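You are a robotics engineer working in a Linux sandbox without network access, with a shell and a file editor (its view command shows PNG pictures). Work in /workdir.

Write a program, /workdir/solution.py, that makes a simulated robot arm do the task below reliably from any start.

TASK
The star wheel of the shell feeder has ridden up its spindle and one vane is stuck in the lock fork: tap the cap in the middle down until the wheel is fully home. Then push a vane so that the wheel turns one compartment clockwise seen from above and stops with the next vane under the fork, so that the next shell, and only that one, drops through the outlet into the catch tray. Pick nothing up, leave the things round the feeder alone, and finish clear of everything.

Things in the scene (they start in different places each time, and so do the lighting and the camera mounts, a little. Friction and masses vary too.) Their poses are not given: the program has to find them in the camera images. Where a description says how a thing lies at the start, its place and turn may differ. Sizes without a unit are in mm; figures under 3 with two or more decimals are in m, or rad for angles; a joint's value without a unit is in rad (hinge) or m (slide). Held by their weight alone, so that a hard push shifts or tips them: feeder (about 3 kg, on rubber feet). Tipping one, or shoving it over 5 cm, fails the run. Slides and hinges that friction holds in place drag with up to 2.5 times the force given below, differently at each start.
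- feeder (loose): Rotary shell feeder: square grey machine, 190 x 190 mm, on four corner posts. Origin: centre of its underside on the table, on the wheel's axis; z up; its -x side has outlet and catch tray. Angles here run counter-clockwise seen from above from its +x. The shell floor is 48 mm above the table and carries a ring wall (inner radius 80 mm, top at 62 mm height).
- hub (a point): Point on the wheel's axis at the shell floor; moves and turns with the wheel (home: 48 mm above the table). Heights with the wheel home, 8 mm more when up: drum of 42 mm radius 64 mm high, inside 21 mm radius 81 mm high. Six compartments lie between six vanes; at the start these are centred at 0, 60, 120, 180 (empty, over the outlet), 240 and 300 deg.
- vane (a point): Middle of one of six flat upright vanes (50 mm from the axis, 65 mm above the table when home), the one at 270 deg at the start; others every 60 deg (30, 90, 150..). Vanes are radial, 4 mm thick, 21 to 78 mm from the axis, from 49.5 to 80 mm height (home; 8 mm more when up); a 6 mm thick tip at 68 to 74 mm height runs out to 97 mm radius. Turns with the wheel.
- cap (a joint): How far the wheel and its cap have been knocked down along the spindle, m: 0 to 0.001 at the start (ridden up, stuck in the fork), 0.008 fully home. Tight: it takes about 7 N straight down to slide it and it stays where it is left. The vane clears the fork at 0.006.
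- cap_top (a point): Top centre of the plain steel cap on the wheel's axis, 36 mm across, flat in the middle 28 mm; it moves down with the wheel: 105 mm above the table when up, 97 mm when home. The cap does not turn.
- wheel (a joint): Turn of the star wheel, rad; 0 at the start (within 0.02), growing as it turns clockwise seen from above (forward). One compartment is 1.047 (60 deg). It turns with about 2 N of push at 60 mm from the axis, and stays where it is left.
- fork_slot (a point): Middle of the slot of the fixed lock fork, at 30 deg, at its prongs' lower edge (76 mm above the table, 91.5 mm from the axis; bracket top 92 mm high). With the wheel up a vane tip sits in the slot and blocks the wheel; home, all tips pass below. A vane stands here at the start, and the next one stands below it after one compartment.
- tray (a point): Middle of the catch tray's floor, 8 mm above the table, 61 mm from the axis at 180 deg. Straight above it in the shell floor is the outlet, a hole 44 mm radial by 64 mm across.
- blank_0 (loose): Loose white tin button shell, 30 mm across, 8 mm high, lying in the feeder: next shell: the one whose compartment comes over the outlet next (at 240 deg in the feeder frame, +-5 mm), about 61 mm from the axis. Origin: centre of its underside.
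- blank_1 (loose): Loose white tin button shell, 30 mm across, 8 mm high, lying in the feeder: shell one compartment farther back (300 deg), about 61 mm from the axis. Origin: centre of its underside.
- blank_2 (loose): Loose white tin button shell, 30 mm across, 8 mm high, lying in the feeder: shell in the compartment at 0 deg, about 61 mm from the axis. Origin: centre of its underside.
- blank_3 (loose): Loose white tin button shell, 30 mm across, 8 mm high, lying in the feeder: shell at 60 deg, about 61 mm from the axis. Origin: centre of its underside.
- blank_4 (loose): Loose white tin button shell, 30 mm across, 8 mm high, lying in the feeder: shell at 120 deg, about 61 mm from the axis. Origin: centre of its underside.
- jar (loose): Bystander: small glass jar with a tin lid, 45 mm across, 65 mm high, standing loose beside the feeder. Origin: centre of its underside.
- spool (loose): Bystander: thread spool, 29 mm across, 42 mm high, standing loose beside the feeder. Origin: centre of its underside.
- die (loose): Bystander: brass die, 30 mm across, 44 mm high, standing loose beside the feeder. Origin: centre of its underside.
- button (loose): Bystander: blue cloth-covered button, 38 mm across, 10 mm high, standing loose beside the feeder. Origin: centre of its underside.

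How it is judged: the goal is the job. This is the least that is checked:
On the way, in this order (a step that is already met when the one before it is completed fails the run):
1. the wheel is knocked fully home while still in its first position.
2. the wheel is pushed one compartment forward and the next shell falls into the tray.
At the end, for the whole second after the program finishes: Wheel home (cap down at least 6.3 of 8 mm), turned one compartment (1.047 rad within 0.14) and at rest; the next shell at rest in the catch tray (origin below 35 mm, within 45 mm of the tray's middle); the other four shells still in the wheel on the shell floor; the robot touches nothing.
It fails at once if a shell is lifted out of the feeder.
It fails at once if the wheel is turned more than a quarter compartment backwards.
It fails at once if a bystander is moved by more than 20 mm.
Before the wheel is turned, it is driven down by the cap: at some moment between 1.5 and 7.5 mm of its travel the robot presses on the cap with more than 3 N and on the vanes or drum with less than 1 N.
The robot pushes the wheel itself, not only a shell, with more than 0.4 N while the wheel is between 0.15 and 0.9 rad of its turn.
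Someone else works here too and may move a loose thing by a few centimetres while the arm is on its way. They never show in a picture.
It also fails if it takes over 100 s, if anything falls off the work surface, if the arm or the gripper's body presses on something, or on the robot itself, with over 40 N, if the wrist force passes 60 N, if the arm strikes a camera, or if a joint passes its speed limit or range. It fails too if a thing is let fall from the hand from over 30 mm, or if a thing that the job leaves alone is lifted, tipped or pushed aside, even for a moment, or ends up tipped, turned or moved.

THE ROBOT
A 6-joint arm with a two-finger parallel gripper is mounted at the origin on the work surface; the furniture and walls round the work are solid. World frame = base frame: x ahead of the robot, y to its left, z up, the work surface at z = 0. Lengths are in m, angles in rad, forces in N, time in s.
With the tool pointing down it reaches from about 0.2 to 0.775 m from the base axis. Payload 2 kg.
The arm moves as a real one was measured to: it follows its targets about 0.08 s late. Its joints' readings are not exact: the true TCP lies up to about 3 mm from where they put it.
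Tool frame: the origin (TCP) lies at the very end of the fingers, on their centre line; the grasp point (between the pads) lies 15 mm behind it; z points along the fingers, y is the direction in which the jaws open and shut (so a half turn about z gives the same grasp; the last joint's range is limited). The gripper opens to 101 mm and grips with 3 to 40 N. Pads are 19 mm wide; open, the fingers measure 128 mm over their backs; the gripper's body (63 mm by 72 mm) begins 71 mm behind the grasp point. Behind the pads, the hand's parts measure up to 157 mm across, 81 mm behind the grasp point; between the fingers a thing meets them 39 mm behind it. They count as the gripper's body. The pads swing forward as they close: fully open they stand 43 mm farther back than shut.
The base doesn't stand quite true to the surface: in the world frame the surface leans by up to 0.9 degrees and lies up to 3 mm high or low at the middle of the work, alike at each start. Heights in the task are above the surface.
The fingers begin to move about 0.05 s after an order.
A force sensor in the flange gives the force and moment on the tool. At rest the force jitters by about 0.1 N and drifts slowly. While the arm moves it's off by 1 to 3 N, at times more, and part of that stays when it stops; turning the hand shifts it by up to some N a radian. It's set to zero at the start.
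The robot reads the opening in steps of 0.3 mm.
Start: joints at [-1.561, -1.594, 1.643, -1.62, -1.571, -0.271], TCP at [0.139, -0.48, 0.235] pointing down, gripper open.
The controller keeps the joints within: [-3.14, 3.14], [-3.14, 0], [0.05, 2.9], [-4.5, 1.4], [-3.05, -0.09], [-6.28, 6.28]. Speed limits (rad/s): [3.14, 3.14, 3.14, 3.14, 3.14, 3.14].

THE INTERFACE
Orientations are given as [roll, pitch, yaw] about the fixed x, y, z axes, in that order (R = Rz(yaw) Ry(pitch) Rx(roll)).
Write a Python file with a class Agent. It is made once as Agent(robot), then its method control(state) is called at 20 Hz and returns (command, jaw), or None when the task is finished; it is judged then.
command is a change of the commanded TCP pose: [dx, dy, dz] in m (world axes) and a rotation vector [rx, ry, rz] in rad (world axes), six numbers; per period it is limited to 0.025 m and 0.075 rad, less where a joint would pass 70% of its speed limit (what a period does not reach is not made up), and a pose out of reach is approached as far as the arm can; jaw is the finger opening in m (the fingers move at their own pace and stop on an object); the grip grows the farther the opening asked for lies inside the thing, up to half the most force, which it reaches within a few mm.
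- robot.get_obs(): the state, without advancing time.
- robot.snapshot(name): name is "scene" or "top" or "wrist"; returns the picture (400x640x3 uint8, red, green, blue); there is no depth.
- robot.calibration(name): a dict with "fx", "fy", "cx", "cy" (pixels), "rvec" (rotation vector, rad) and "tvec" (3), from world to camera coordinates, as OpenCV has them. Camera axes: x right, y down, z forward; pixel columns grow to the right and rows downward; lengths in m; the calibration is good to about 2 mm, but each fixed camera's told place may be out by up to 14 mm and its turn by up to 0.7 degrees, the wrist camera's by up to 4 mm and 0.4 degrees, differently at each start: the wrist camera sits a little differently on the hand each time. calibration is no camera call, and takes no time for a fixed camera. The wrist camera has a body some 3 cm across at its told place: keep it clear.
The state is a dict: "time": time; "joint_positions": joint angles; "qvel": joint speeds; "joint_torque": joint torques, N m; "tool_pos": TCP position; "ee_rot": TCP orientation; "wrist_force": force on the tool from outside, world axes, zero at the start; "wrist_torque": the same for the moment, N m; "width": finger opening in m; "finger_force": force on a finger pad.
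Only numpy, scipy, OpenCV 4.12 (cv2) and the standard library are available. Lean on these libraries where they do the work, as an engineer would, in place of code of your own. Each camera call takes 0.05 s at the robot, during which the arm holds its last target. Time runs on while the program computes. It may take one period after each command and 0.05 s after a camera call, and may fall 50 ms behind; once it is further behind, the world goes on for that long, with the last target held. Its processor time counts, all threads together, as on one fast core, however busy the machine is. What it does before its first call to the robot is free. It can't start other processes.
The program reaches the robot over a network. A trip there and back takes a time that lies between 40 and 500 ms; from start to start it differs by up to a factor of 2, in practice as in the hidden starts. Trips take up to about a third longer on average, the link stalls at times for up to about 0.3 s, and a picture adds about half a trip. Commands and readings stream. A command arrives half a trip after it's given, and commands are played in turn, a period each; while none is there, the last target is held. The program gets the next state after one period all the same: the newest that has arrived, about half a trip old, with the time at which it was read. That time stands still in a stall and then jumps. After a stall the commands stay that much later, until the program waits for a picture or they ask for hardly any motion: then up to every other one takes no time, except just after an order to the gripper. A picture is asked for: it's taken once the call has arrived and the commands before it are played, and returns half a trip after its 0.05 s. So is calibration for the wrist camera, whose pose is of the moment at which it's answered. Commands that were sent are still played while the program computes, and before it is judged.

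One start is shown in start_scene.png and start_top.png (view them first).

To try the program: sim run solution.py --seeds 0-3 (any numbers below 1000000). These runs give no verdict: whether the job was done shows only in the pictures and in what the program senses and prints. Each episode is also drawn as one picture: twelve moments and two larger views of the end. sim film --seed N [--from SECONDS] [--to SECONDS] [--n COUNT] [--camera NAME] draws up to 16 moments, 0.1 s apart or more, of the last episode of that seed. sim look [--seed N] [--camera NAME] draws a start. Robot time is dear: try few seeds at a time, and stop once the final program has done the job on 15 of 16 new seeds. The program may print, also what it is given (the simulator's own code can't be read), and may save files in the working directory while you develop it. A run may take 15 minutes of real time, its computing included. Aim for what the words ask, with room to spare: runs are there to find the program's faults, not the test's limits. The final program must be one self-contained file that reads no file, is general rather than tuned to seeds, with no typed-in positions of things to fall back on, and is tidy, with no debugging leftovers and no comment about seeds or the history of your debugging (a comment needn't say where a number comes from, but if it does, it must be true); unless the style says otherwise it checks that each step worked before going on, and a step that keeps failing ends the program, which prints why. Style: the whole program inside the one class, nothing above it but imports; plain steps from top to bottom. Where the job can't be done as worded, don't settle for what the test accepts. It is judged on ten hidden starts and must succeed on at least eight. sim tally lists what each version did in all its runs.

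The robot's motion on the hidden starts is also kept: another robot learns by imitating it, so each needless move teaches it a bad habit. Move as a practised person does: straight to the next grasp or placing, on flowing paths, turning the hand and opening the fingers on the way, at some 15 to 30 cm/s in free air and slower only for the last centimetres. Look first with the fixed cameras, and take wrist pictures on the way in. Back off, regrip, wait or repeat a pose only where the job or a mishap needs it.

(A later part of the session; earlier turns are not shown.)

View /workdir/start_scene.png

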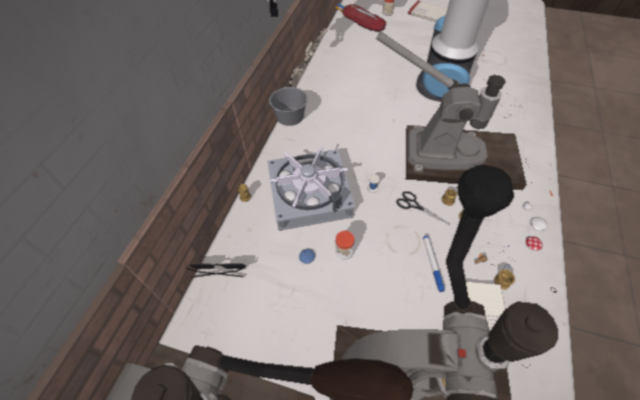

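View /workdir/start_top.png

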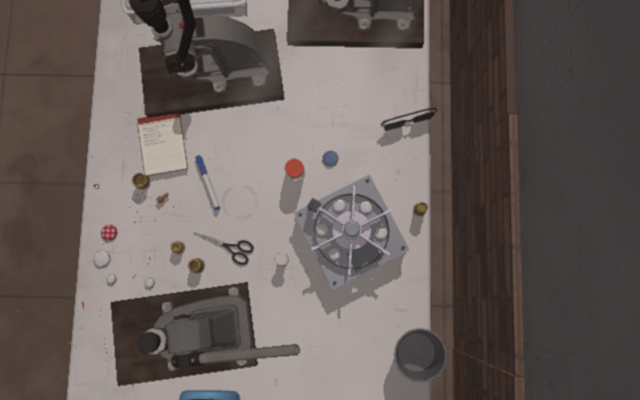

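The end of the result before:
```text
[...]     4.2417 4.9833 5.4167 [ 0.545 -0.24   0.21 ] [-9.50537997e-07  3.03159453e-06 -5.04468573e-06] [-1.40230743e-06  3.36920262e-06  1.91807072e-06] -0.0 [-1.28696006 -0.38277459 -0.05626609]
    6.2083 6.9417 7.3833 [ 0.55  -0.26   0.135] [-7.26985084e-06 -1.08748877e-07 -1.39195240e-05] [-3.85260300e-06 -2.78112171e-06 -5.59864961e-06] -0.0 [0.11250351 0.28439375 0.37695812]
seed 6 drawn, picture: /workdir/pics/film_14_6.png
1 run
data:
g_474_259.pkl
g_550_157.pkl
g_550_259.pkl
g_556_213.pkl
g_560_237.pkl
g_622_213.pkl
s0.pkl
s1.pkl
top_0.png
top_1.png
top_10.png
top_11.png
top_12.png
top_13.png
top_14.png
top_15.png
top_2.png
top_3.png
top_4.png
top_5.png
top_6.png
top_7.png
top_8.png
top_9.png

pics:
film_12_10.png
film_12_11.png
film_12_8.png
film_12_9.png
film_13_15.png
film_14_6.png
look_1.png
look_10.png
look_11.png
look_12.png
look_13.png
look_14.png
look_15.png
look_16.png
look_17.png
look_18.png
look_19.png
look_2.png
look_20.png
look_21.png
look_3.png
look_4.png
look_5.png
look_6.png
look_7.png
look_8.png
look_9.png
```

```bash
cd /workdir; python3 -c "
import pickle,glob,cv2,numpy as np
rows=[]
for f in sorted(glob.glob('data/g_*.pkl')):
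    d=pickle.load(open(f,'rb'));rows.append(np.vstack([d['w'][1][0],d['w'][2][0]]))
cv2.imwrite('a.png',np.vstack([np.hstack(rows[:3]),np.hstack(rows[3:])])[...,::-1])
for p,st in d['log'][::3]: print(round(st['time'],2),p.round(4),st['tool_pos'].round(4),st['wrist_force'].round(1),st['width'])
"
```

View /workdir/a.png

View /workdir/pics/film_12_9.png

```text
1.62 [ 0.1386 -0.4804  0.235 ] [ 0.1386 -0.4804  0.235 ] [-0.1  0.  -0.1] 0.10082
1.77 [ 0.1405 -0.4793  0.2349] [ 0.1386 -0.4804  0.235 ] [-0.2  0.1 -0.2] 0.10082
1.92 [ 0.148  -0.4748  0.2345] [ 0.1386 -0.4804  0.235 ] [-0.  -0.2 -0. ] 0.10082
2.07 [ 0.1635 -0.4655  0.2337] [ 0.1386 -0.4804  0.235 ] [ 0.1 -0.1 -0. ] 0.09968400000000001
2.22 [ 0.1881 -0.4508  0.2324] [ 0.1396 -0.4798  0.2349] [-0.2 -0.4 -0.4] 0.08747200000000001
2.37 [ 0.2215 -0.4307  0.2307] [ 0.145  -0.4766  0.2346] [-0.6 -0.8 -0. ] 0.06816
2.52 [ 0.2627 -0.4061  0.2285] [ 0.1577 -0.469   0.2339] [-0.9 -0.1 -0.3] 0.042600000000000006
2.67 [ 0.3099 -0.3779  0.226 ] [ 0.1792 -0.4562  0.2328] [-0.5 -0.6  0.4] 0.02272
2.81 [ 0.3606 -0.3475  0.2234] [ 0.2047 -0.441   0.2315] [-1.2 -1.2  0.1] 0.004828000000000001
2.97 [ 0.4122 -0.3166  0.2207] [ 0.2439 -0.4177  0.2295] [-0.3 -0.9 -0.2] -0.0
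3.11 [ 0.4619 -0.2868  0.2181] [ 0.2859 -0.3925  0.2273] [-1.8 -0.2 -0.4] -0.0
3.26 [ 0.5073 -0.2597  0.2157] [ 0.3351 -0.3632  0.2248] [-0.2 -0.4 -0.5] -0.0
3.42 [ 0.5461 -0.2364  0.2137] [ 0.3893 -0.3307  0.222 ] [-0.7  0.2 -0.6] -0.0
3.58 [ 0.5767 -0.2181  0.2121] [ 0.4428 -0.2986  0.2192] [ 0.9 -0.3 -1.4] -0.0
3.72 [ 0.5982 -0.2053  0.211 ] [ 0.4876 -0.2717  0.2169] [-0.7 -1.8 -0.5] -0.0
3.88 [ 0.6109 -0.1977  0.2103] [ 0.5316 -0.2453  0.2145] [ 0.2 -0.7  0.5] -0.0
4.02 [ 0.6162 -0.1945  0.21  ] [ 0.5638 -0.2259  0.2128] [ 0.1  0.7 -0.8] -0.0
4.16 [ 0.617 -0.194  0.21 ] [ 0.5882 -0.2112  0.2115] [ 0.3 -0.5  0.4] -0.0
5.42 [ 0.6172 -0.195   0.2063] [ 0.617 -0.194  0.21 ] [-0.3 -0.7 -0.1] -0.0
5.58 [ 0.6184 -0.1995  0.1894] [ 0.617 -0.194  0.21 ] [-0.3 -0.5 -0.1] -0.0
5.74 [ 0.6201 -0.2063  0.1638] [ 0.617 -0.194  0.21 ] [-0.5 -0.6  0. ] -0.0
5.89 [ 0.6215 -0.2119  0.1428] [ 0.6172 -0.1945  0.2085] [-0.2 -0.8 -0.3] -0.0
6.03 [ 0.622  -0.214   0.1352] [ 0.6179 -0.1971  0.1986] [0.4 0.5 0.6] -0.0
```

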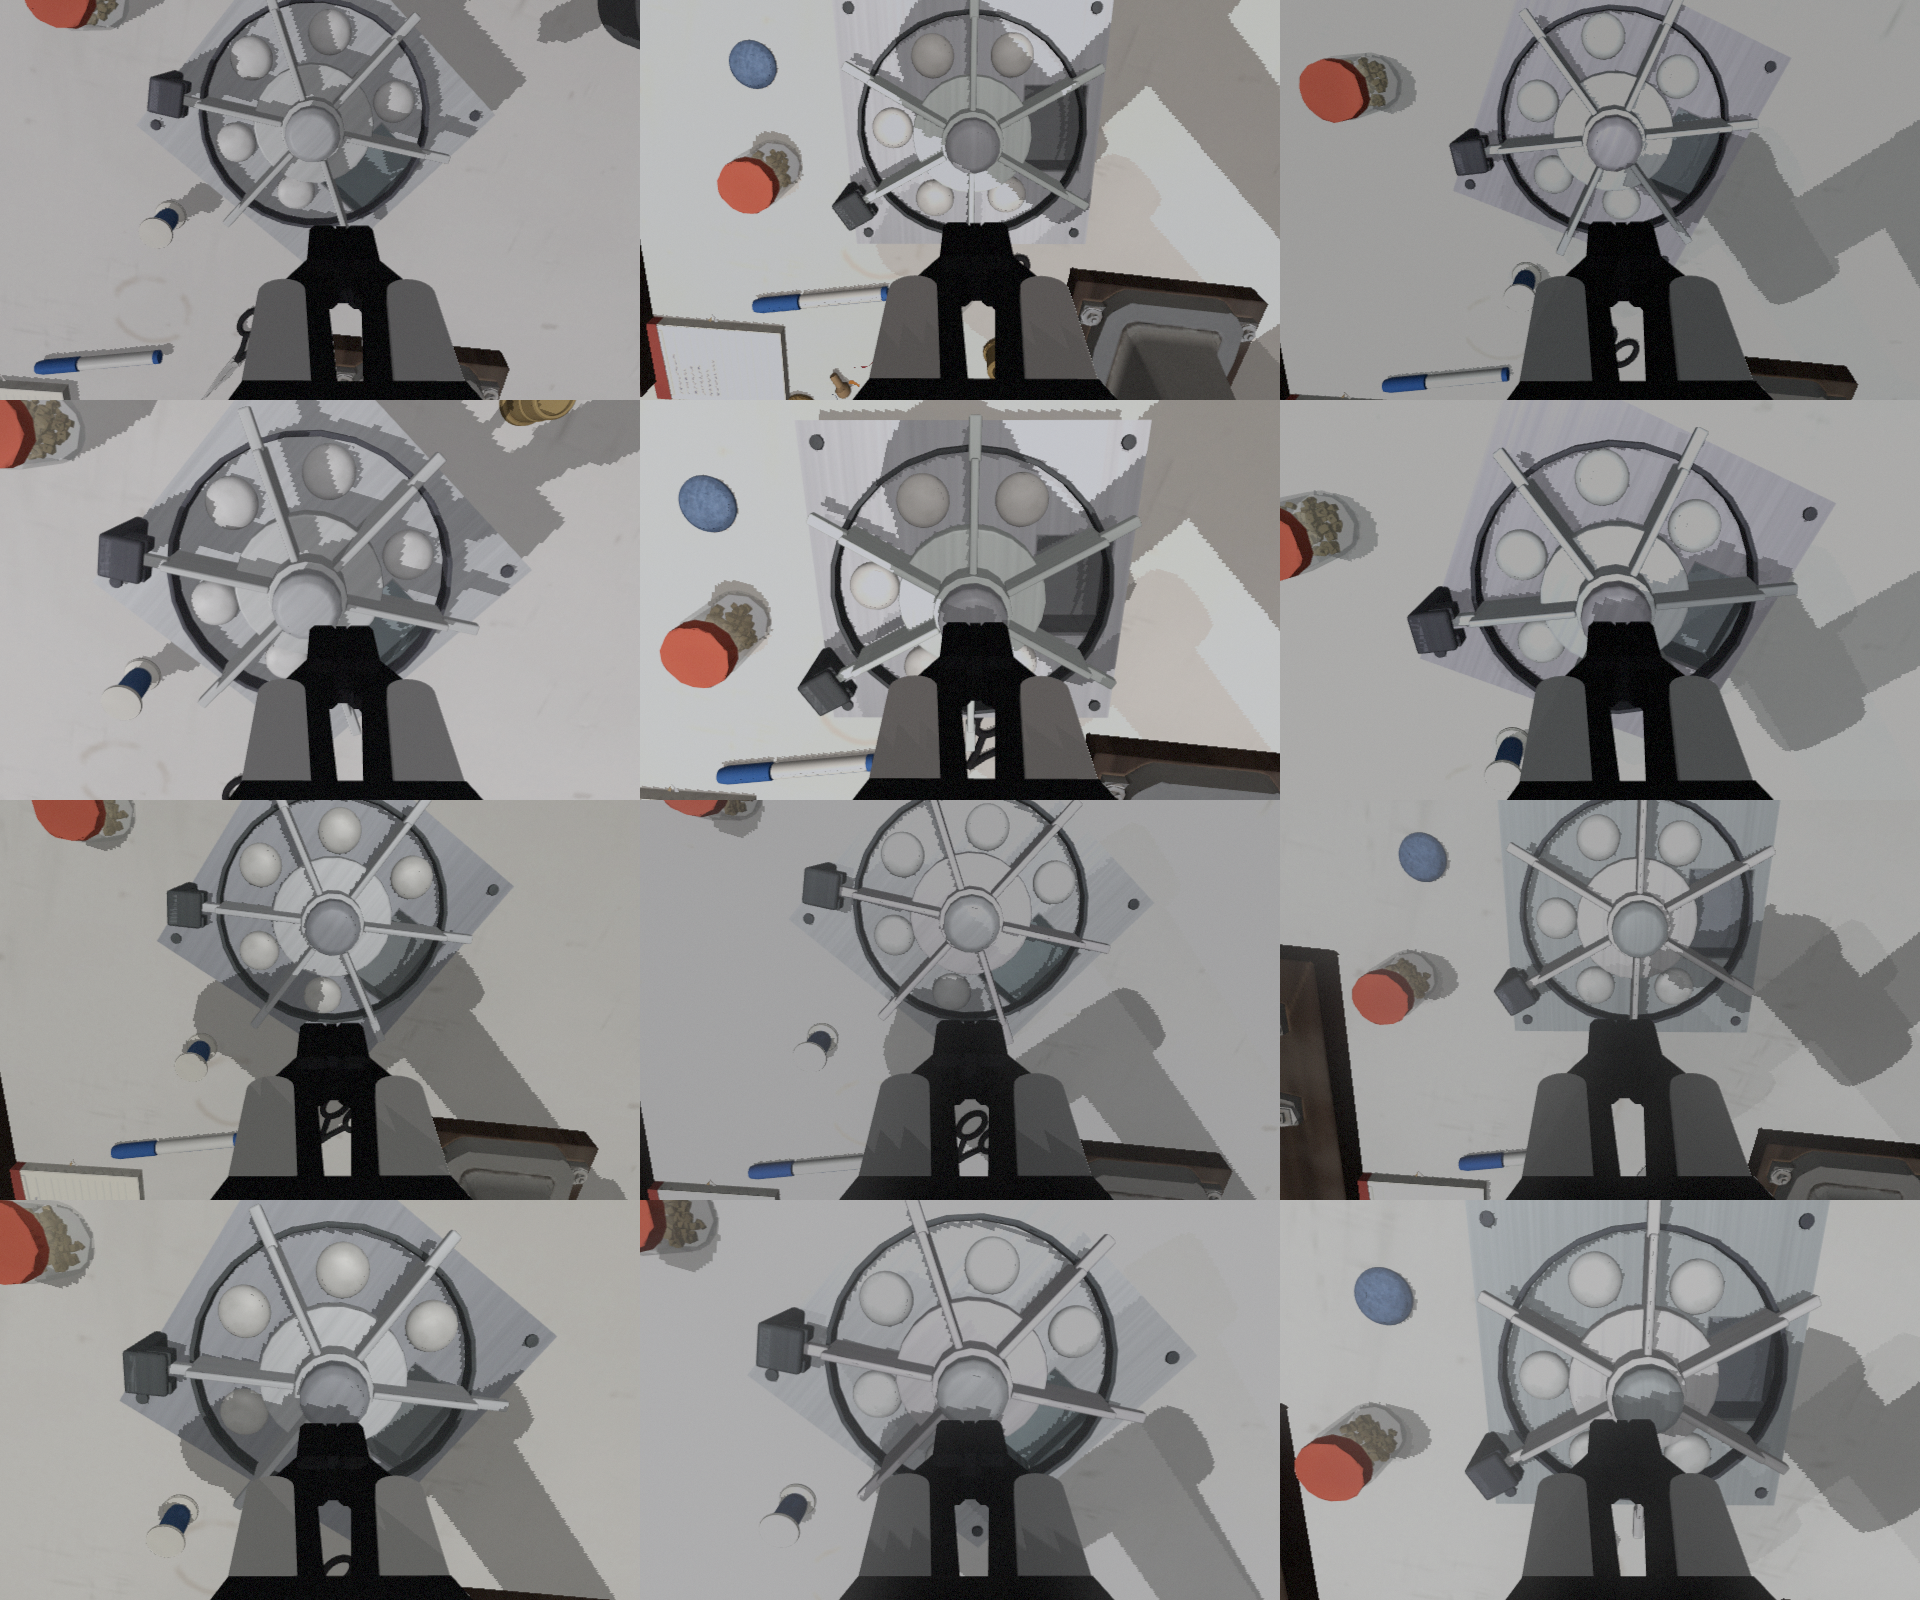

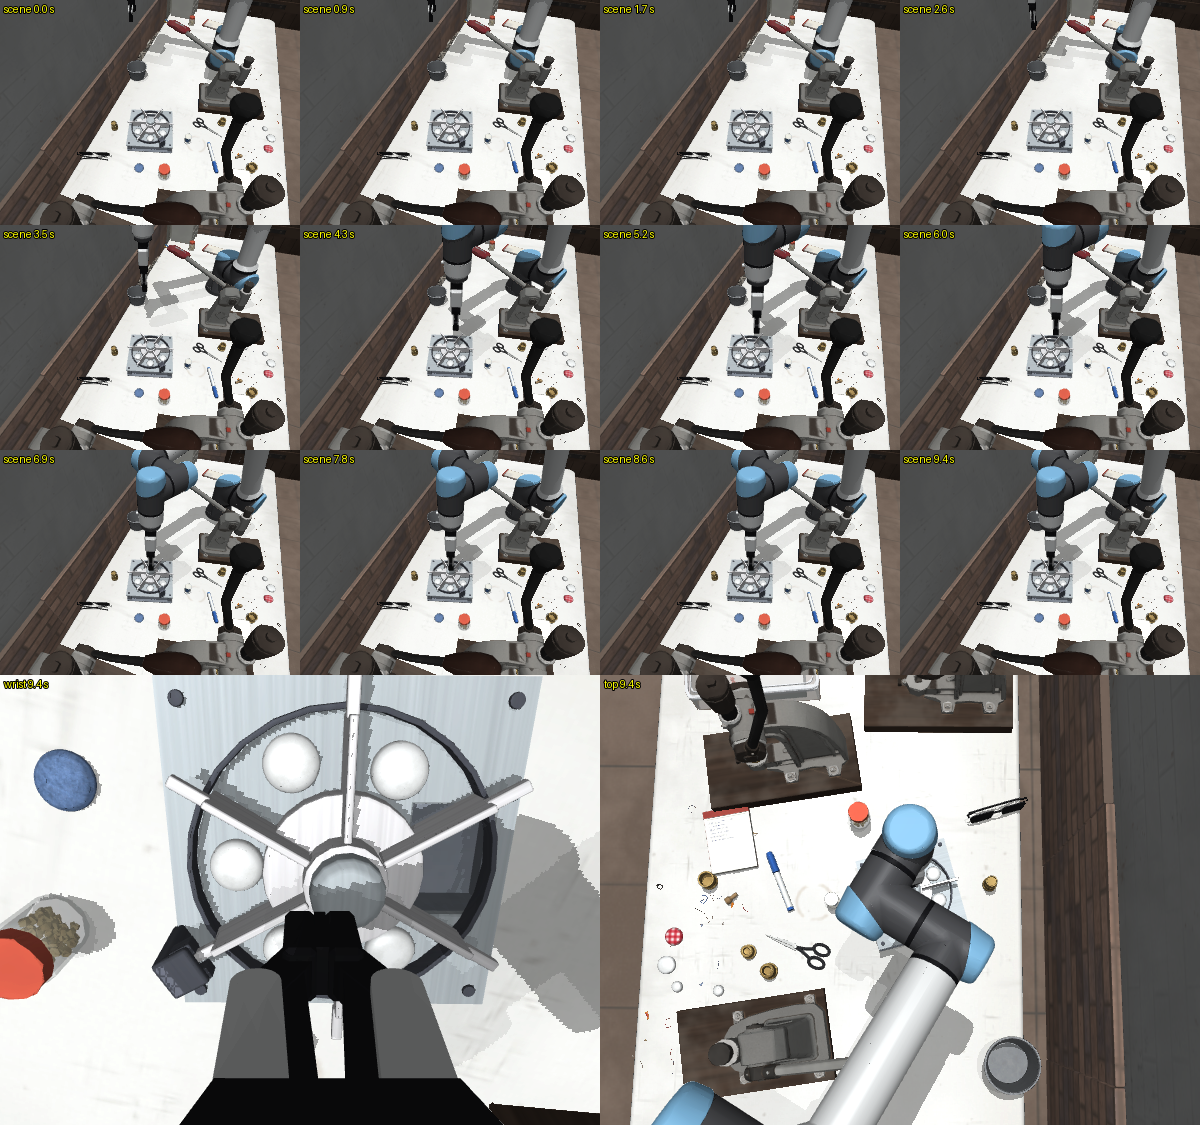

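```bash
cd /workdir; cat > t2.py <<'E'
import pickle,glob,cv2,numpy as np
from scipy.spatial.transform import Rotation as R
def project(cal,P):
    R=cv2.Rodrigues(np.asarray(cal['rvec'],float))[0]
    q=P@R.T+cal['tvec']
    return np.stack([cal['fx']*q[...,0]/q[...,2]+cal['cx'],cal['fy']*q[...,1]/q[...,2]+cal['cy']],-1).astype(np.float32)
A=[];B=[]
for f in sorted(glob.glob('data/g_*.pkl')):
    d=pickle.load(open(f,'rb'));im,cal,st,st2,p=d['w'][2]
    Rt=R.from_euler('xyz',st2['ee_rot']).as_matrix()
    Rm=R.from_rotvec(cal['rvec']).as_matrix();C=-Rm.T@cal['tvec']
    print(Rt.T@(C-st2['tool_pos']),R.from_matrix(Rt.T@Rm.T).as_rotvec())
    q=project(cal,np.array([[.0095,y,z] for y in(-.013,0,.013) for z in (0,-.012,-.02)])@Rt.T+p)
    z=cv2.resize(((im[190:310,270:400]/255.)**.5*255).astype(np.uint8),None,fx=5,fy=5,interpolation=cv2.INTER_NEAREST)
    for u in q: cv2.circle(z,tuple(((u-[270,190]+.5)*5).astype(int)),3,(255,0,0),-1)
    A.append(z)
    X,Y=np.meshgrid(np.arange(-.13,.13,.0004),np.arange(-.13,.13,.0004),indexing='ij')
    B.append(cv2.remap(d['w'][1][0],project(d['w'][1][1],np.stack([X+p[0],Y+p[1],0*X+.062],-1)),None,cv2.INTER_CUBIC))
print(q)
cv2.imwrite('a.png',np.vstack([np.hstack(A[:3]),np.hstack(A[3:])])[...,::-1])
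cv2.imwrite('b.png',np.vstack([np.hstack(B[:3]),np.hstack(B[3:])])[...,::-1])
E
python3 t2.py
```

View /workdir/a.png

View /workdir/b.png

```text
[ 0.0850113  -0.00517841 -0.17337326] [-0.3006003  -0.3001029   1.55182408]
[ 0.08501309 -0.005184   -0.17337326] [-0.30060276 -0.30009953  1.55181258]
[ 0.08500698 -0.0051837  -0.17338434] [-0.30058936 -0.30009831  1.55181185]
[ 0.08500992 -0.00518045 -0.17337011] [-0.30061614 -0.30010135  1.55181283]
[ 0.08501336 -0.00518462 -0.173382  ] [-0.30060255 -0.30010017  1.55181218]
[ 0.08501313 -0.00517968 -0.1733752 ] [-0.30058984 -0.30009934  1.55181181]
[[304.8162  221.14308]
 [303.68454 233.1723 ]
 [302.848   242.06456]
 [335.51233 221.08267]
 [336.3015  233.10817]
 [336.88486 241.99768]
 [366.20874 221.02226]
 [368.91876 233.04404]
 [370.9221  241.9308 ]]
```

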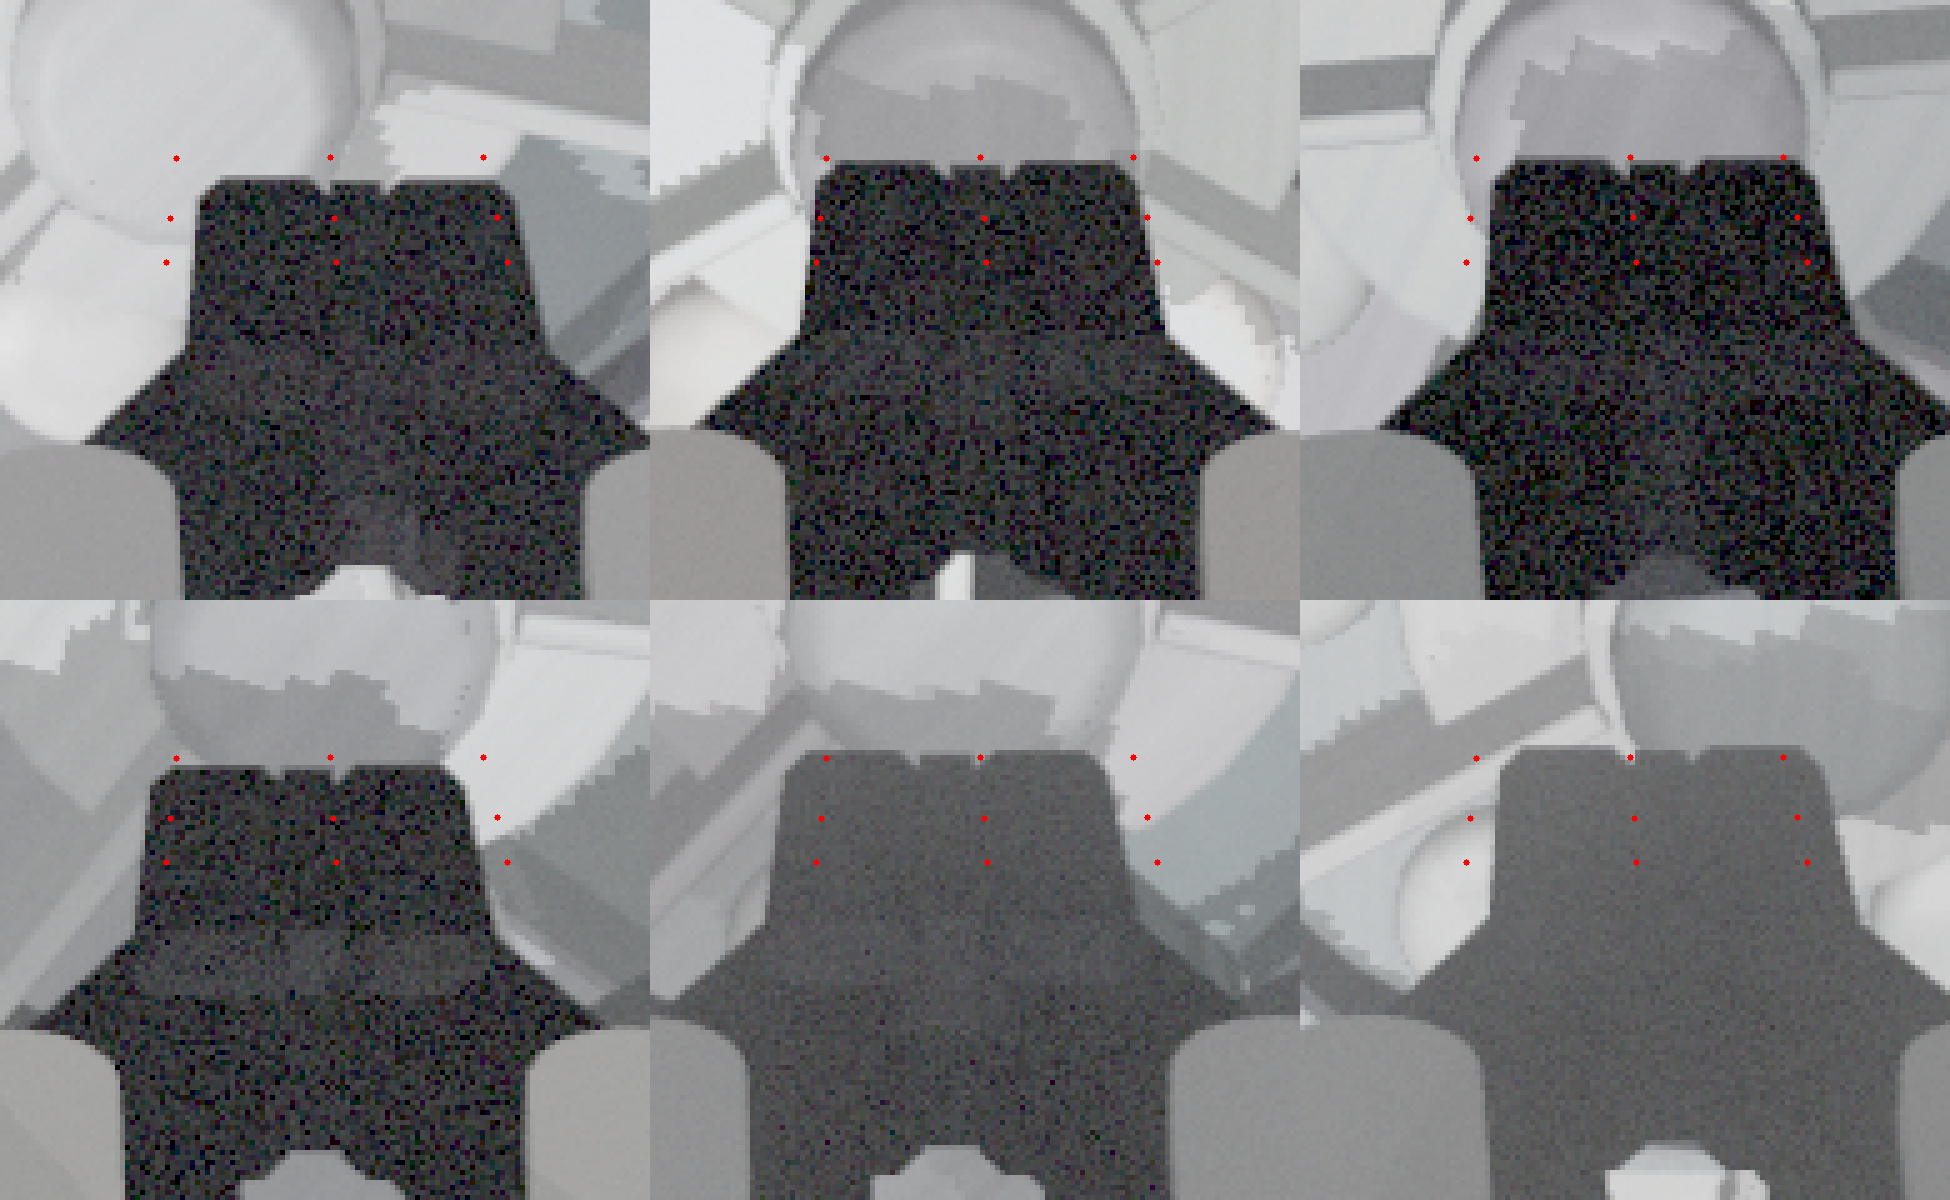

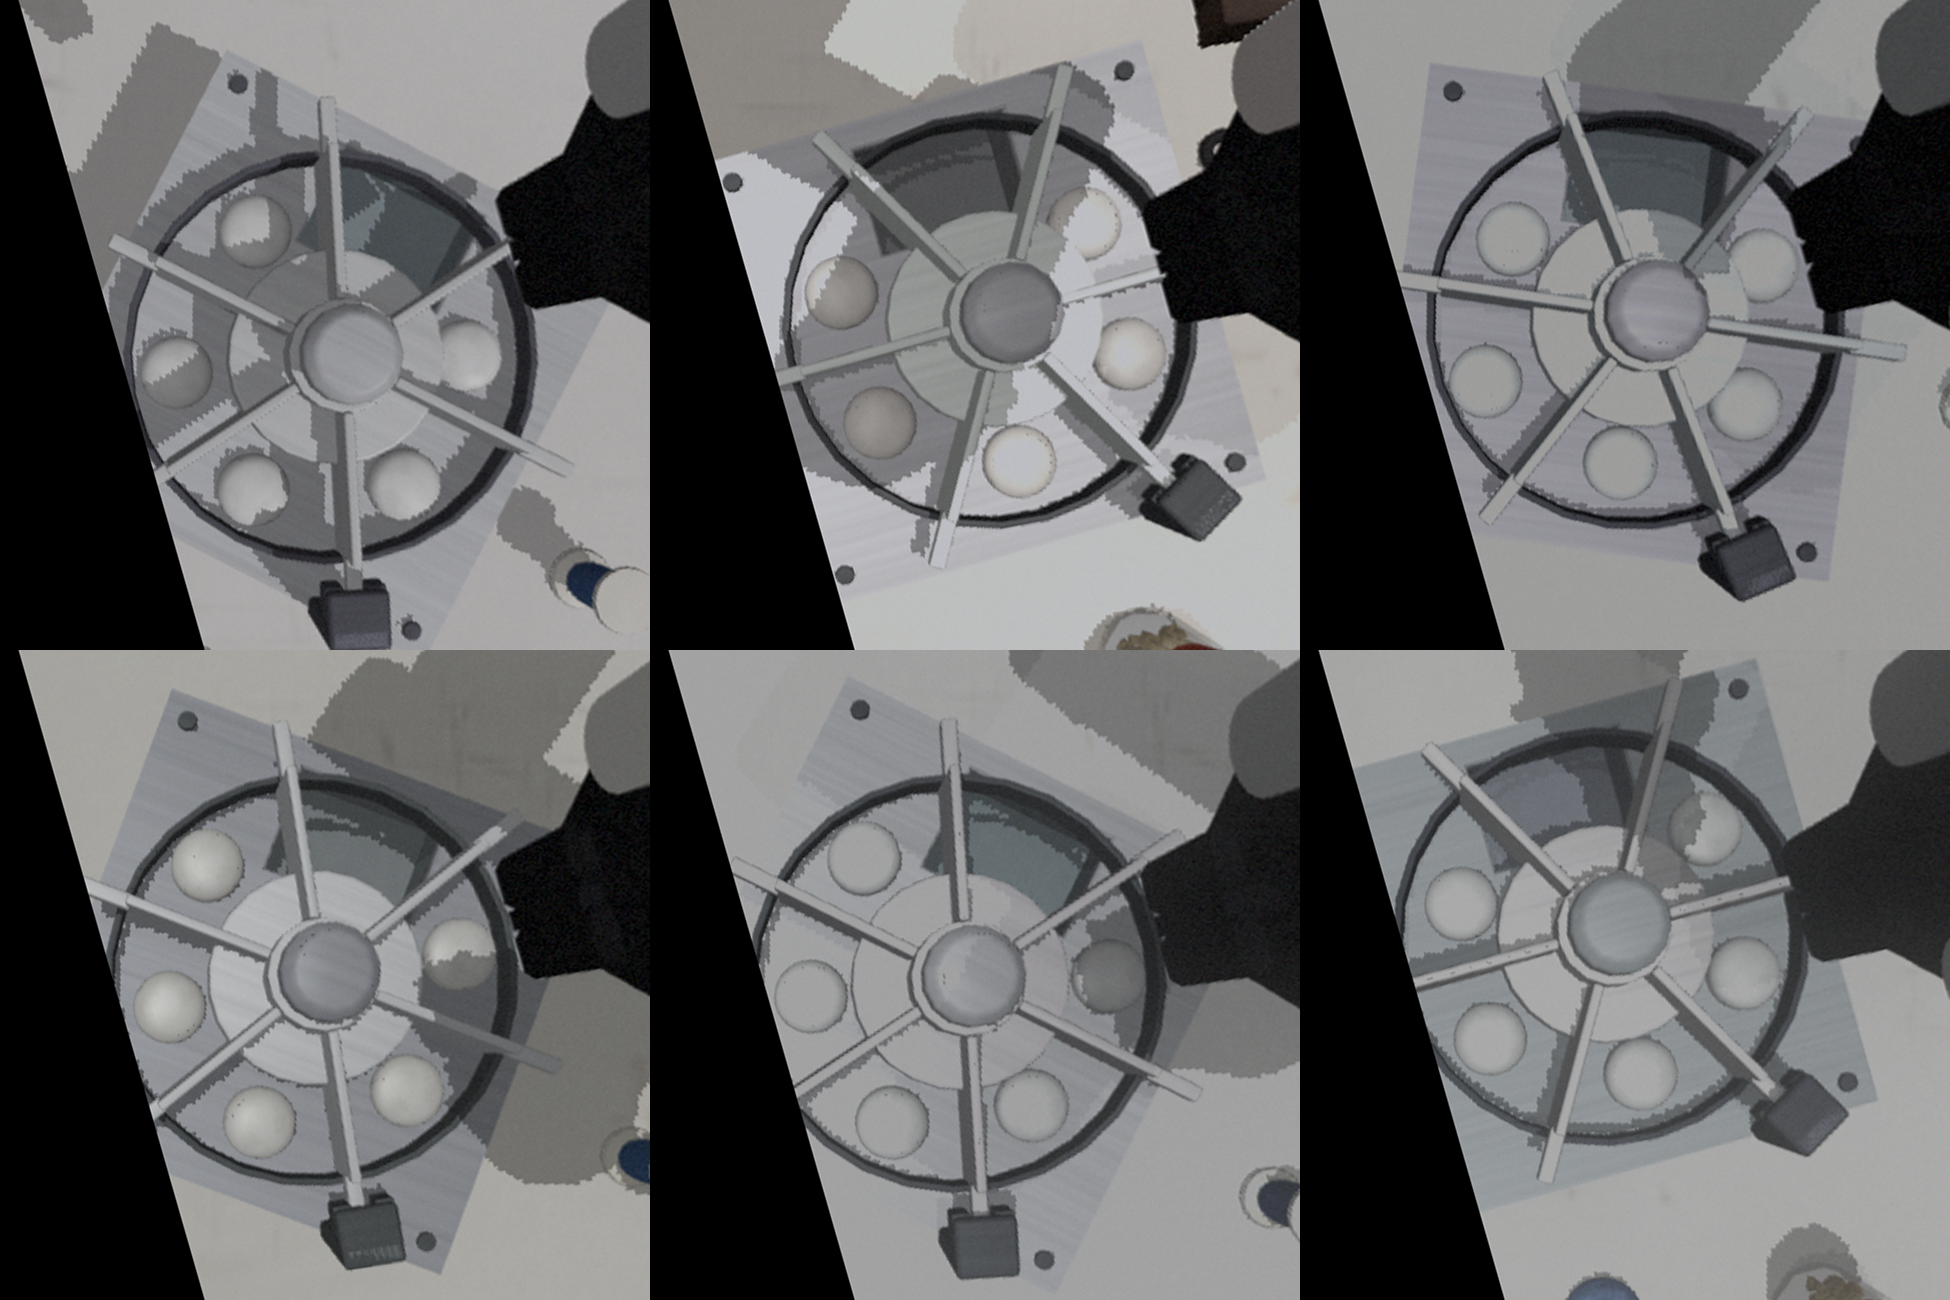

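```bash
cd /workdir; cat > solution.py <<'E'
import cv2
import numpy as np
from scipy.interpolate import BPoly
from scipy.ndimage import gaussian_filter1d, map_coordinates
from scipy.optimize import least_squares
from scipy.spatial.transform import Rotation


class Agent:
    DT = 0.05
    STEP = np.pi / 3
    FLOOR_Z = 0.048
    RING_R, RING_Z = 0.0835, 0.062
    SCREW_XY = 0.084
    CAP_UP_Z, CAP_HOME_Z = 0.105, 0.097
    TIP_HALF_X, TIP_HALF_Y = 0.0095, 0.0136
    HAND_OUTLINE = [(0.016, 0.004), (0.017, -0.026), (0.034, -0.042), (0.040, -0.100)]

    #STEPS

    # ---------------------------------------------------------------- pictures

    def top_view(self):
        image = self.robot.snapshot("top")
        cal = self.robot.calibration("top")
        return self.make_view(image, cal, Rotation.from_rotvec(cal["rvec"]).as_matrix(), cal["tvec"])

    def measure_camera_mount(self):
        """Pose of the wrist camera in the tool frame; the arm must be at rest."""
        cal = self.wrist_cal = self.robot.calibration("wrist")
        state = self.robot.get_obs()
        to_camera = Rotation.from_rotvec(cal["rvec"]).as_matrix()
        self.mount_rot = to_camera @ Rotation.from_euler("xyz", state["ee_rot"]).as_matrix()
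        self.mount_shift = to_camera @ state["tool_pos"] + cal["tvec"]

    def wrist_view(self):
        """A wrist picture with the hand masked out and the camera's pose corrected by the fingertips in it."""
        image = self.robot.snapshot("wrist")
        self.state = self.robot.get_obs()
        view = self.make_view(image, self.wrist_cal, self.mount_rot, self.mount_shift)
        view["shift"] = view["shift"] + self.fingertip_offset(view)
        outline = [(self.TIP_HALF_X, y, z) for y, z in self.HAND_OUTLINE]
        outline += [(x, -y, z) for x, y, z in reversed(outline)]
        hand = np.zeros(image.shape[:2], np.uint8)
        cv2.fillPoly(hand, [self.project(view, np.array(outline)).round().astype(np.int32)], 1)
        view["light"][hand > 0] = np.nan
        view["rot"] = view["rot"] @ Rotation.from_euler("xyz", self.state["ee_rot"]).as_matrix().T
        view["shift"] = view["shift"] - view["rot"] @ self.state["tool_pos"]
        return view

    def fingertip_offset(self, view):
        """How far the dark, closed fingertips stand from their told place, in camera axes."""
        tip_x, tip_y = self.TIP_HALF_X, self.TIP_HALF_Y
        edge = [(tip_x, side * y, 0) for side in (-1, 1) for y in np.linspace(0.005, 0.011, 6)]
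        normal = [(0.001, 0, 0)] * len(edge)
        for side in (-1, 1):
            edge += [(tip_x, side * tip_y, -z) for z in np.linspace(0.005, 0.020, 8)]
            normal += [(0, side * 0.001, 0)] * 8
        steps = np.arange(-0.007, 0.007, 0.0002)
        offsets = np.stack(np.meshgrid(steps, steps, [0.0]), -1).reshape(-1, 3)
        points = np.array(edge) + (offsets @ view["rot"])[:, None]
        contrast = self.sample(view, points + 0.6 * np.array(normal)) - self.sample(view, points - 0.6 * np.array(normal))
        return offsets[np.argmax(contrast.mean(1))]

    @staticmethod
    def make_view(image, cal, rot, shift):
        """Brightness is kept as its logarithm, so that contrasts are alike in light and in shadow."""
        grey = cv2.cvtColor(image, cv2.COLOR_RGB2GRAY).astype(np.float32)
        return {"light": np.log(cv2.GaussianBlur(grey, (0, 0), 0.6) + 15), "rot": rot, "shift": np.asarray(shift),
                "focus": np.array([cal["fx"], cal["fy"]]), "middle": np.array([cal["cx"], cal["cy"]])}

    @staticmethod
    def project(view, points):
        seen = points @ view["rot"].T + view["shift"]
        return seen[..., :2] / seen[..., 2:] * view["focus"] + view["middle"]

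    def sample(self, view, points):
        """Brightness at points in space; NaN where they are out of the picture or behind the hand."""
        pixels = self.project(view, points)
        return map_coordinates(view["light"], [pixels[..., 1], pixels[..., 0]], order=1, cval=np.nan)

    @staticmethod
    def polar(origin, angle, radius, height, across=0.0):
        """World points at an angle and radius from an upright axis, moved `across` counter-clockwise."""
        cos, sin = np.cos(angle), np.sin(angle)
        return origin + np.stack(np.broadcast_arrays(radius * cos - across * sin, radius * sin + across * cos, height), -1)

    @staticmethod
    def mean_seen(values, axis):
        """Mean over the visible samples, 0 where there are none."""
        return np.nansum(values, axis) / np.maximum(np.isfinite(values).sum(axis), 1)

    # ---------------------------------------------------------------- finding the feeder

    def find_ring(self, view, middle, reach):
        """Axis of the dark ring wall within `reach` of `middle`, to a few mm, and how well it matches."""
        cell, half = 0.002, 46
        span = np.arange(-round(reach / cell) - half, round(reach / cell) + half + 1) * cell
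        x, y = np.meshgrid(middle[0] + span, middle[1] + span, indexing="ij")
        plan = self.sample(view, np.stack([x, y, np.full_like(x, self.RING_Z)], -1)).astype(np.float32)
        brush = cv2.getStructuringElement(cv2.MORPH_ELLIPSE, (7, 7))
        dark_lines = np.minimum(cv2.morphologyEx(np.nan_to_num(plan), cv2.MORPH_BLACKHAT, brush), 0.3)
        radius = np.hypot(*np.mgrid[-half:half + 1, -half:half + 1]) * cell
        ring = np.exp(-((radius - self.RING_R + 0.002) / 0.003) ** 2).astype(np.float32)
        _, match, _, (j, i) = cv2.minMaxLoc(cv2.matchTemplate(dark_lines, ring, cv2.TM_CCOEFF_NORMED))
        return np.array([x[i + half, j + half], y[i + half, j + half], 0.0]), match

    def fit_ring(self, view, origin):
        """Feeder origin from the ring wall's outer edge, and the share of that edge that fits."""
        angles = np.radians(np.arange(0, 360, 2))
        eye = -view["rot"].T @ view["shift"]
        for search in (0.006, 0.003):
            radii = self.RING_R + np.arange(-search, search, 0.0002)
            rise = gaussian_filter1d(self.sample(view, self.polar(origin, angles[:, None], radii, self.RING_Z)), 2, order=1)
            clear = rise.max(1) > 0.03
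            if clear.sum() < 20:
                return origin, 0.0
            rays = self.polar(origin, angles[clear], radii[rise[clear].argmax(1)], self.RING_Z) - eye

            def misfit(guess):
                edge = eye + rays * ((guess[2] + self.RING_Z - eye[2]) / rays[:, 2:])
                return np.linalg.norm(edge[:, :2] - guess[:2], axis=1) - self.RING_R

            fit = least_squares(misfit, origin, loss="cauchy", f_scale=0.0005, x_scale=0.001)
            origin = fit.x
        return origin, np.sum(np.abs(fit.fun) < 0.001) / len(angles)

    def find_yaw(self, view, origin):
        """Turn of the feeder: the dark fork and outlet tell which way round, the corner screws give it finely."""
        yaws = np.radians(np.arange(0, 360, 2))[:, None, None]
        fork = self.sample(view, self.polar(origin, yaws + self.STEP / 2, np.linspace(0.097, 0.107, 4)[:, None], 0.092,
                                            np.linspace(-0.009, 0.009, 7)))
        outlet = self.sample(view, self.polar(origin, yaws + np.pi, np.linspace(0.052, 0.072, 4)[:, None], self.FLOOR_Z,
                                              np.linspace(-0.020, 0.020, 7)))
        dark = [self.mean_seen(np.nanmedian(part) - part, (1, 2)) for part in (fork, outlet)]
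        yaws = yaws.ravel()[np.argmax(dark[0] + 0.5 * dark[1])] + np.radians(np.arange(-8, 8, 0.1))
        screws = self.polar(origin, yaws[:, None] + np.radians([45, 135, 225, 315]), self.SCREW_XY * 2 ** 0.5, self.FLOOR_Z)
        around = np.radians(np.arange(0, 360, 30))
        head, plate = (self.sample(view, self.polar(screws[:, :, None], around, r, 0.0)) for r in (0.0028, 0.0055))
        return yaws[np.argmax(self.mean_seen(plate - head, (1, 2)))]

    def find_wheel_turn(self, view, origin, yaw, lift):
        """How far the vanes stand clockwise of their places under the fork, and how well they show."""
        turns = np.arange(-self.STEP / 2, self.STEP / 2, 0.003)
        vanes = (yaw - turns)[:, None, None] + (np.arange(6)[:, None] + 0.5) * self.STEP
        contrast = []
        for radii, height, half in ((np.linspace(0.030, 0.076, 16), 0.080, 0.002), (np.linspace(0.082, 0.095, 6), 0.074, 0.003)):
            for side in (-1, 1):
                top, beside = (self.sample(view, self.polar(origin, vanes, radii, height + lift, side * (half + d)))
                               for d in (-0.0008, 0.0008))
                contrast.append(np.clip(top - beside, -0.15, 0.15))
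        score = self.mean_seen(np.concatenate(contrast, 2), (1, 2))
        return turns[score.argmax()], score.max()
E
cat > t3.py <<'E'
import pickle,glob,cv2,numpy as np,time
from solution import Agent
np.set_printoptions(precision=4,suppress=True)
class Rob:
    def snapshot(s,n): return s.im
    def calibration(s,n): return s.cal
    def get_obs(s): return s.st
for RR in (.083,.084):
  Agent.RING_R=RR
  for f in sorted(glob.glob('data/g_*.pkl')):
    d=pickle.load(open(f,'rb'));a=Agent();r=a.robot=Rob()
    for k in('top','top2'):
        r.im,r.cal=d[k],d['cal'];t=time.time();v=a.top_view();o,m=a.find_ring(v,[.5,-.2],.4)
        if k=='top':print(f,o,round(m,2),a.find_yaw(v,o),time.time()-t);o0=o
    _,r.cal,_,r.st,_=d['w'][0];a.measure_camera_mount()
    for k in (1,2):
        r.im,_,r.st,_,_=d['w'][k];t=time.time();v=a.wrist_view();t1=time.time()
        o,m=a.find_ring(v,o0,.09);o2,sh=a.fit_ring(v,o);y=a.find_yaw(v,o2);w=a.find_wheel_turn(v,o2,y,.0075)
        print('   ',o,round(m,2),o2,round(sh,2),round(y,3),np.array(w),np.array(a.find_wheel_turn(v,o2,y,0)),round(t1-t,3),round(time.time()-t,3))
        if RR==.083:
            sr=np.arange(.112,.126,.0002);ar=np.radians(np.arange(0,360,30))
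            sc=a.polar(o2,y+np.radians([45,135,225,315]),sr[:,None],.048)
            h,p=(a.sample(v,a.polar(sc[:,:,None],ar,q,0.)) for q in(.0028,.0055))
            print('      screw',sr[a.mean_seen(p-h,2).argmax(0)]/2**.5,a.mean_seen(p-h,2).max(0))
E
python3 t3.py
```

```text
data/g_474_259.pkl [ 0.474 -0.26   0.   ] 0.57 5.813691738393111 0.04185318946838379
    [ 0.49  -0.264  0.   ] 0.37 [ 0.4901 -0.2624 -0.0041] 0.67 5.805 [-0.0136  0.0979] [0.0074 0.0257] 0.027 0.073
      screw [0.0849 0.0792 0.0851 0.0792] [0.6712 0.     0.6338 0.    ]
    [ 0.49 -0.26  0.  ] 0.32 [ 0.49   -0.2591 -0.0031] 0.64 5.805 [-0.0136  0.0932] [-0.0556  0.0276] 0.032 0.08
      screw [0.085  0.0792 0.0854 0.0792] [0.3604 0.     0.6253 0.    ]
data/g_550_157.pkl [ 0.55  -0.158  0.   ] 0.66 0.2844886680750752 0.029143333435058594
    [ 0.548 -0.154  0.   ] 0.48 [ 0.5474 -0.1527 -0.0007] 0.57 0.278 [0.0044 0.1011] [0.0224 0.0416] 0.025 0.074
      screw [0.085  0.0851 0.0847 0.0853] [0.709  0.7472 0.7658 0.6717]
    [ 0.548 -0.154  0.   ] 0.33 [ 0.5482 -0.1531 -0.0011] 0.48 0.278 [0.0044 0.0982] [0.0524 0.0212] 0.027 0.077
      screw [0.0854 0.0792 0.0846 0.0849] [0.4206 0.     0.7819 0.601 ]
data/g_550_259.pkl [ 0.55 -0.26  0.  ] 0.65 6.162757588791977 0.029517173767089844
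    [ 0.55  -0.256  0.   ] 0.47 [ 0.5497 -0.2561  0.0024] 0.66 6.152 [0.0134 0.1057] [0.0134 0.0402] 0.026 0.066
      screw [0.085  0.0792 0.0849 0.0792] [0.7243 0.     0.6962 0.    ]
    [ 0.55  -0.256  0.   ] 0.39 [ 0.5501 -0.2568  0.0023] 0.58 6.149 [0.0104 0.1094] [0.2294 0.0203] 0.028 0.077
      screw [0.0792 0.0792 0.0847 0.0799] [0.2466 0.     0.7419 0.    ]
data/g_556_213.pkl [ 0.556 -0.214  0.   ] 0.65 5.927138139772743 0.02768111228942871
    [ 0.558 -0.222  0.   ] 0.36 [ 0.5574 -0.2194 -0.0075] 0.62 5.934 [0.0164 0.0766] [0.0314 0.0323] 0.023 0.068
      screw [0.0851 0.0792 0.0871 0.0792] [0.5066 0.     0.3084 0.    ]
    [ 0.556 -0.22   0.   ] 0.35 [ 0.5554 -0.2209 -0.0027] 0.62 5.924 [0.0074 0.1276] [0.0374 0.0226] 0.029 0.08
      screw [0.085  0.0792 0.0846 0.0792] [0.2509 0.     0.5685 0.    ]
data/g_560_237.pkl [ 0.56  -0.238  0.   ] 0.62 5.831145030913055 0.03256630897521973
    [ 0.56  -0.246  0.   ] 0.43 [ 0.5602 -0.2462  0.0022] 0.63 5.821 [-0.0046  0.1077] [-0.0046  0.0771] 0.027 0.076
      screw [0.085  0.0792 0.0849 0.0792] [0.5587 0.     0.6578 0.    ]
    [ 0.56  -0.246  0.   ] 0.42 [ 0.5605 -0.2471  0.0018] 0.69 5.819 [-0.0046  0.1097] [-0.1786  0.0178] 0.028 0.08
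      screw [0.085  0.0792 0.0849 0.0792] [0.372  0.     0.7062 0.    ]
data/g_622_213.pkl [ 0.622 -0.214  0.   ] 0.58 0.27227136331111496 0.030940532684326172
    [ 0.608 -0.222  0.   ] 0.4 [ 0.6088 -0.2224  0.0015] 0.65 0.272 [0.0074 0.129 ] [0.0224 0.0393] 0.026 0.072
      screw [0.0847 0.0849 0.08   0.0795] [0.4742 0.5049 0.0122 0.0005]
    [ 0.61  -0.222  0.   ] 0.36 [ 0.6091 -0.2224  0.0013] 0.66 0.271 [0.0014 0.104 ] [0.2354 0.0136] 0.029 0.085
      screw [0.0854 0.0849 0.0849 0.0846] [0.1851 0.5462 0.6633 0.4788]
data/g_474_259.pkl [ 0.474 -0.26   0.   ] 0.49 5.813691738393111 0.031052589416503906
    [ 0.492 -0.268  0.   ] 0.26 [ 0.49   -0.2616 -0.008 ] 0.69 5.803 [-0.0166  0.0994] [0.0074 0.0261] 0.026 0.072
    [ 0.488 -0.26   0.   ] 0.25 [ 0.4899 -0.2581 -0.0061] 0.66 5.801 [-0.0166  0.0894] [-0.0676  0.0269] 0.027 0.078
data/g_550_157.pkl [ 0.55  -0.158  0.   ] 0.61 0.2844886680750752 0.0280609130859375
    [ 0.548 -0.152  0.   ] 0.4 [ 0.5471 -0.1519 -0.0045] 0.58 0.278 [0.0044 0.1044] [0.0224 0.0388] 0.027 0.074
    [ 0.548 -0.152  0.   ] 0.29 [ 0.5468 -0.1523 -0.007 ] 0.53 0.276 [-0.0166  0.0498] [0.0734 0.0165] 0.03 0.085
data/g_550_259.pkl [ 0.55 -0.26  0.  ] 0.61 6.162757588791977 0.03155207633972168
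    [ 0.55  -0.256  0.   ] 0.42 [ 0.548  -0.2555 -0.0058] 0.66 6.07 [-0.0676  0.0615] [0.0764 0.014 ] 0.027 0.077
    [ 0.55  -0.256  0.   ] 0.36 [ 0.5497 -0.2558 -0.0007] 0.58 6.149 [0.0134 0.1145] [0.2414 0.0159] 0.028 0.078
data/g_556_213.pkl [ 0.554 -0.214  0.   ] 0.56 5.928883469024737 0.031014680862426758
    [ 0.56  -0.224  0.   ] 0.27 [ 0.5571 -0.2187 -0.0115] 0.63 5.929 [0.0134 0.078 ] [0.0284 0.0309] 0.026 0.075
    [ 0.554 -0.22   0.   ] 0.28 [ 0.555  -0.22   -0.0057] 0.63 5.92 [0.0044 0.1297] [0.0374 0.0231] 0.026 0.076
data/g_560_237.pkl [ 0.56  -0.238  0.   ] 0.56 5.831145030913055 0.03074479103088379
    [ 0.56  -0.246  0.   ] 0.36 [ 0.56   -0.2456 -0.0016] 0.63 5.822 [-0.0016  0.1145] [-0.0016  0.0722] 0.024 0.067
    [ 0.56  -0.246  0.   ] 0.38 [ 0.5602 -0.2463 -0.0011] 0.69 5.814 [-0.0106  0.11  ] [-0.1816  0.0174] 0.027 0.073
data/g_622_213.pkl [ 0.622 -0.214  0.   ] 0.52 0.27227136331111496 0.0301816463470459
    [ 0.608 -0.222  0.   ] 0.34 [ 0.6083 -0.2218 -0.0024] 0.65 0.271 [0.0074 0.1338] [0.0194 0.0364] 0.027 0.075
    [ 0.608 -0.222  0.   ] 0.31 [ 0.6085 -0.2215 -0.0016] 0.66 0.272 [0.0044 0.1094] [-0.1426  0.0136] 0.028 0.074
```

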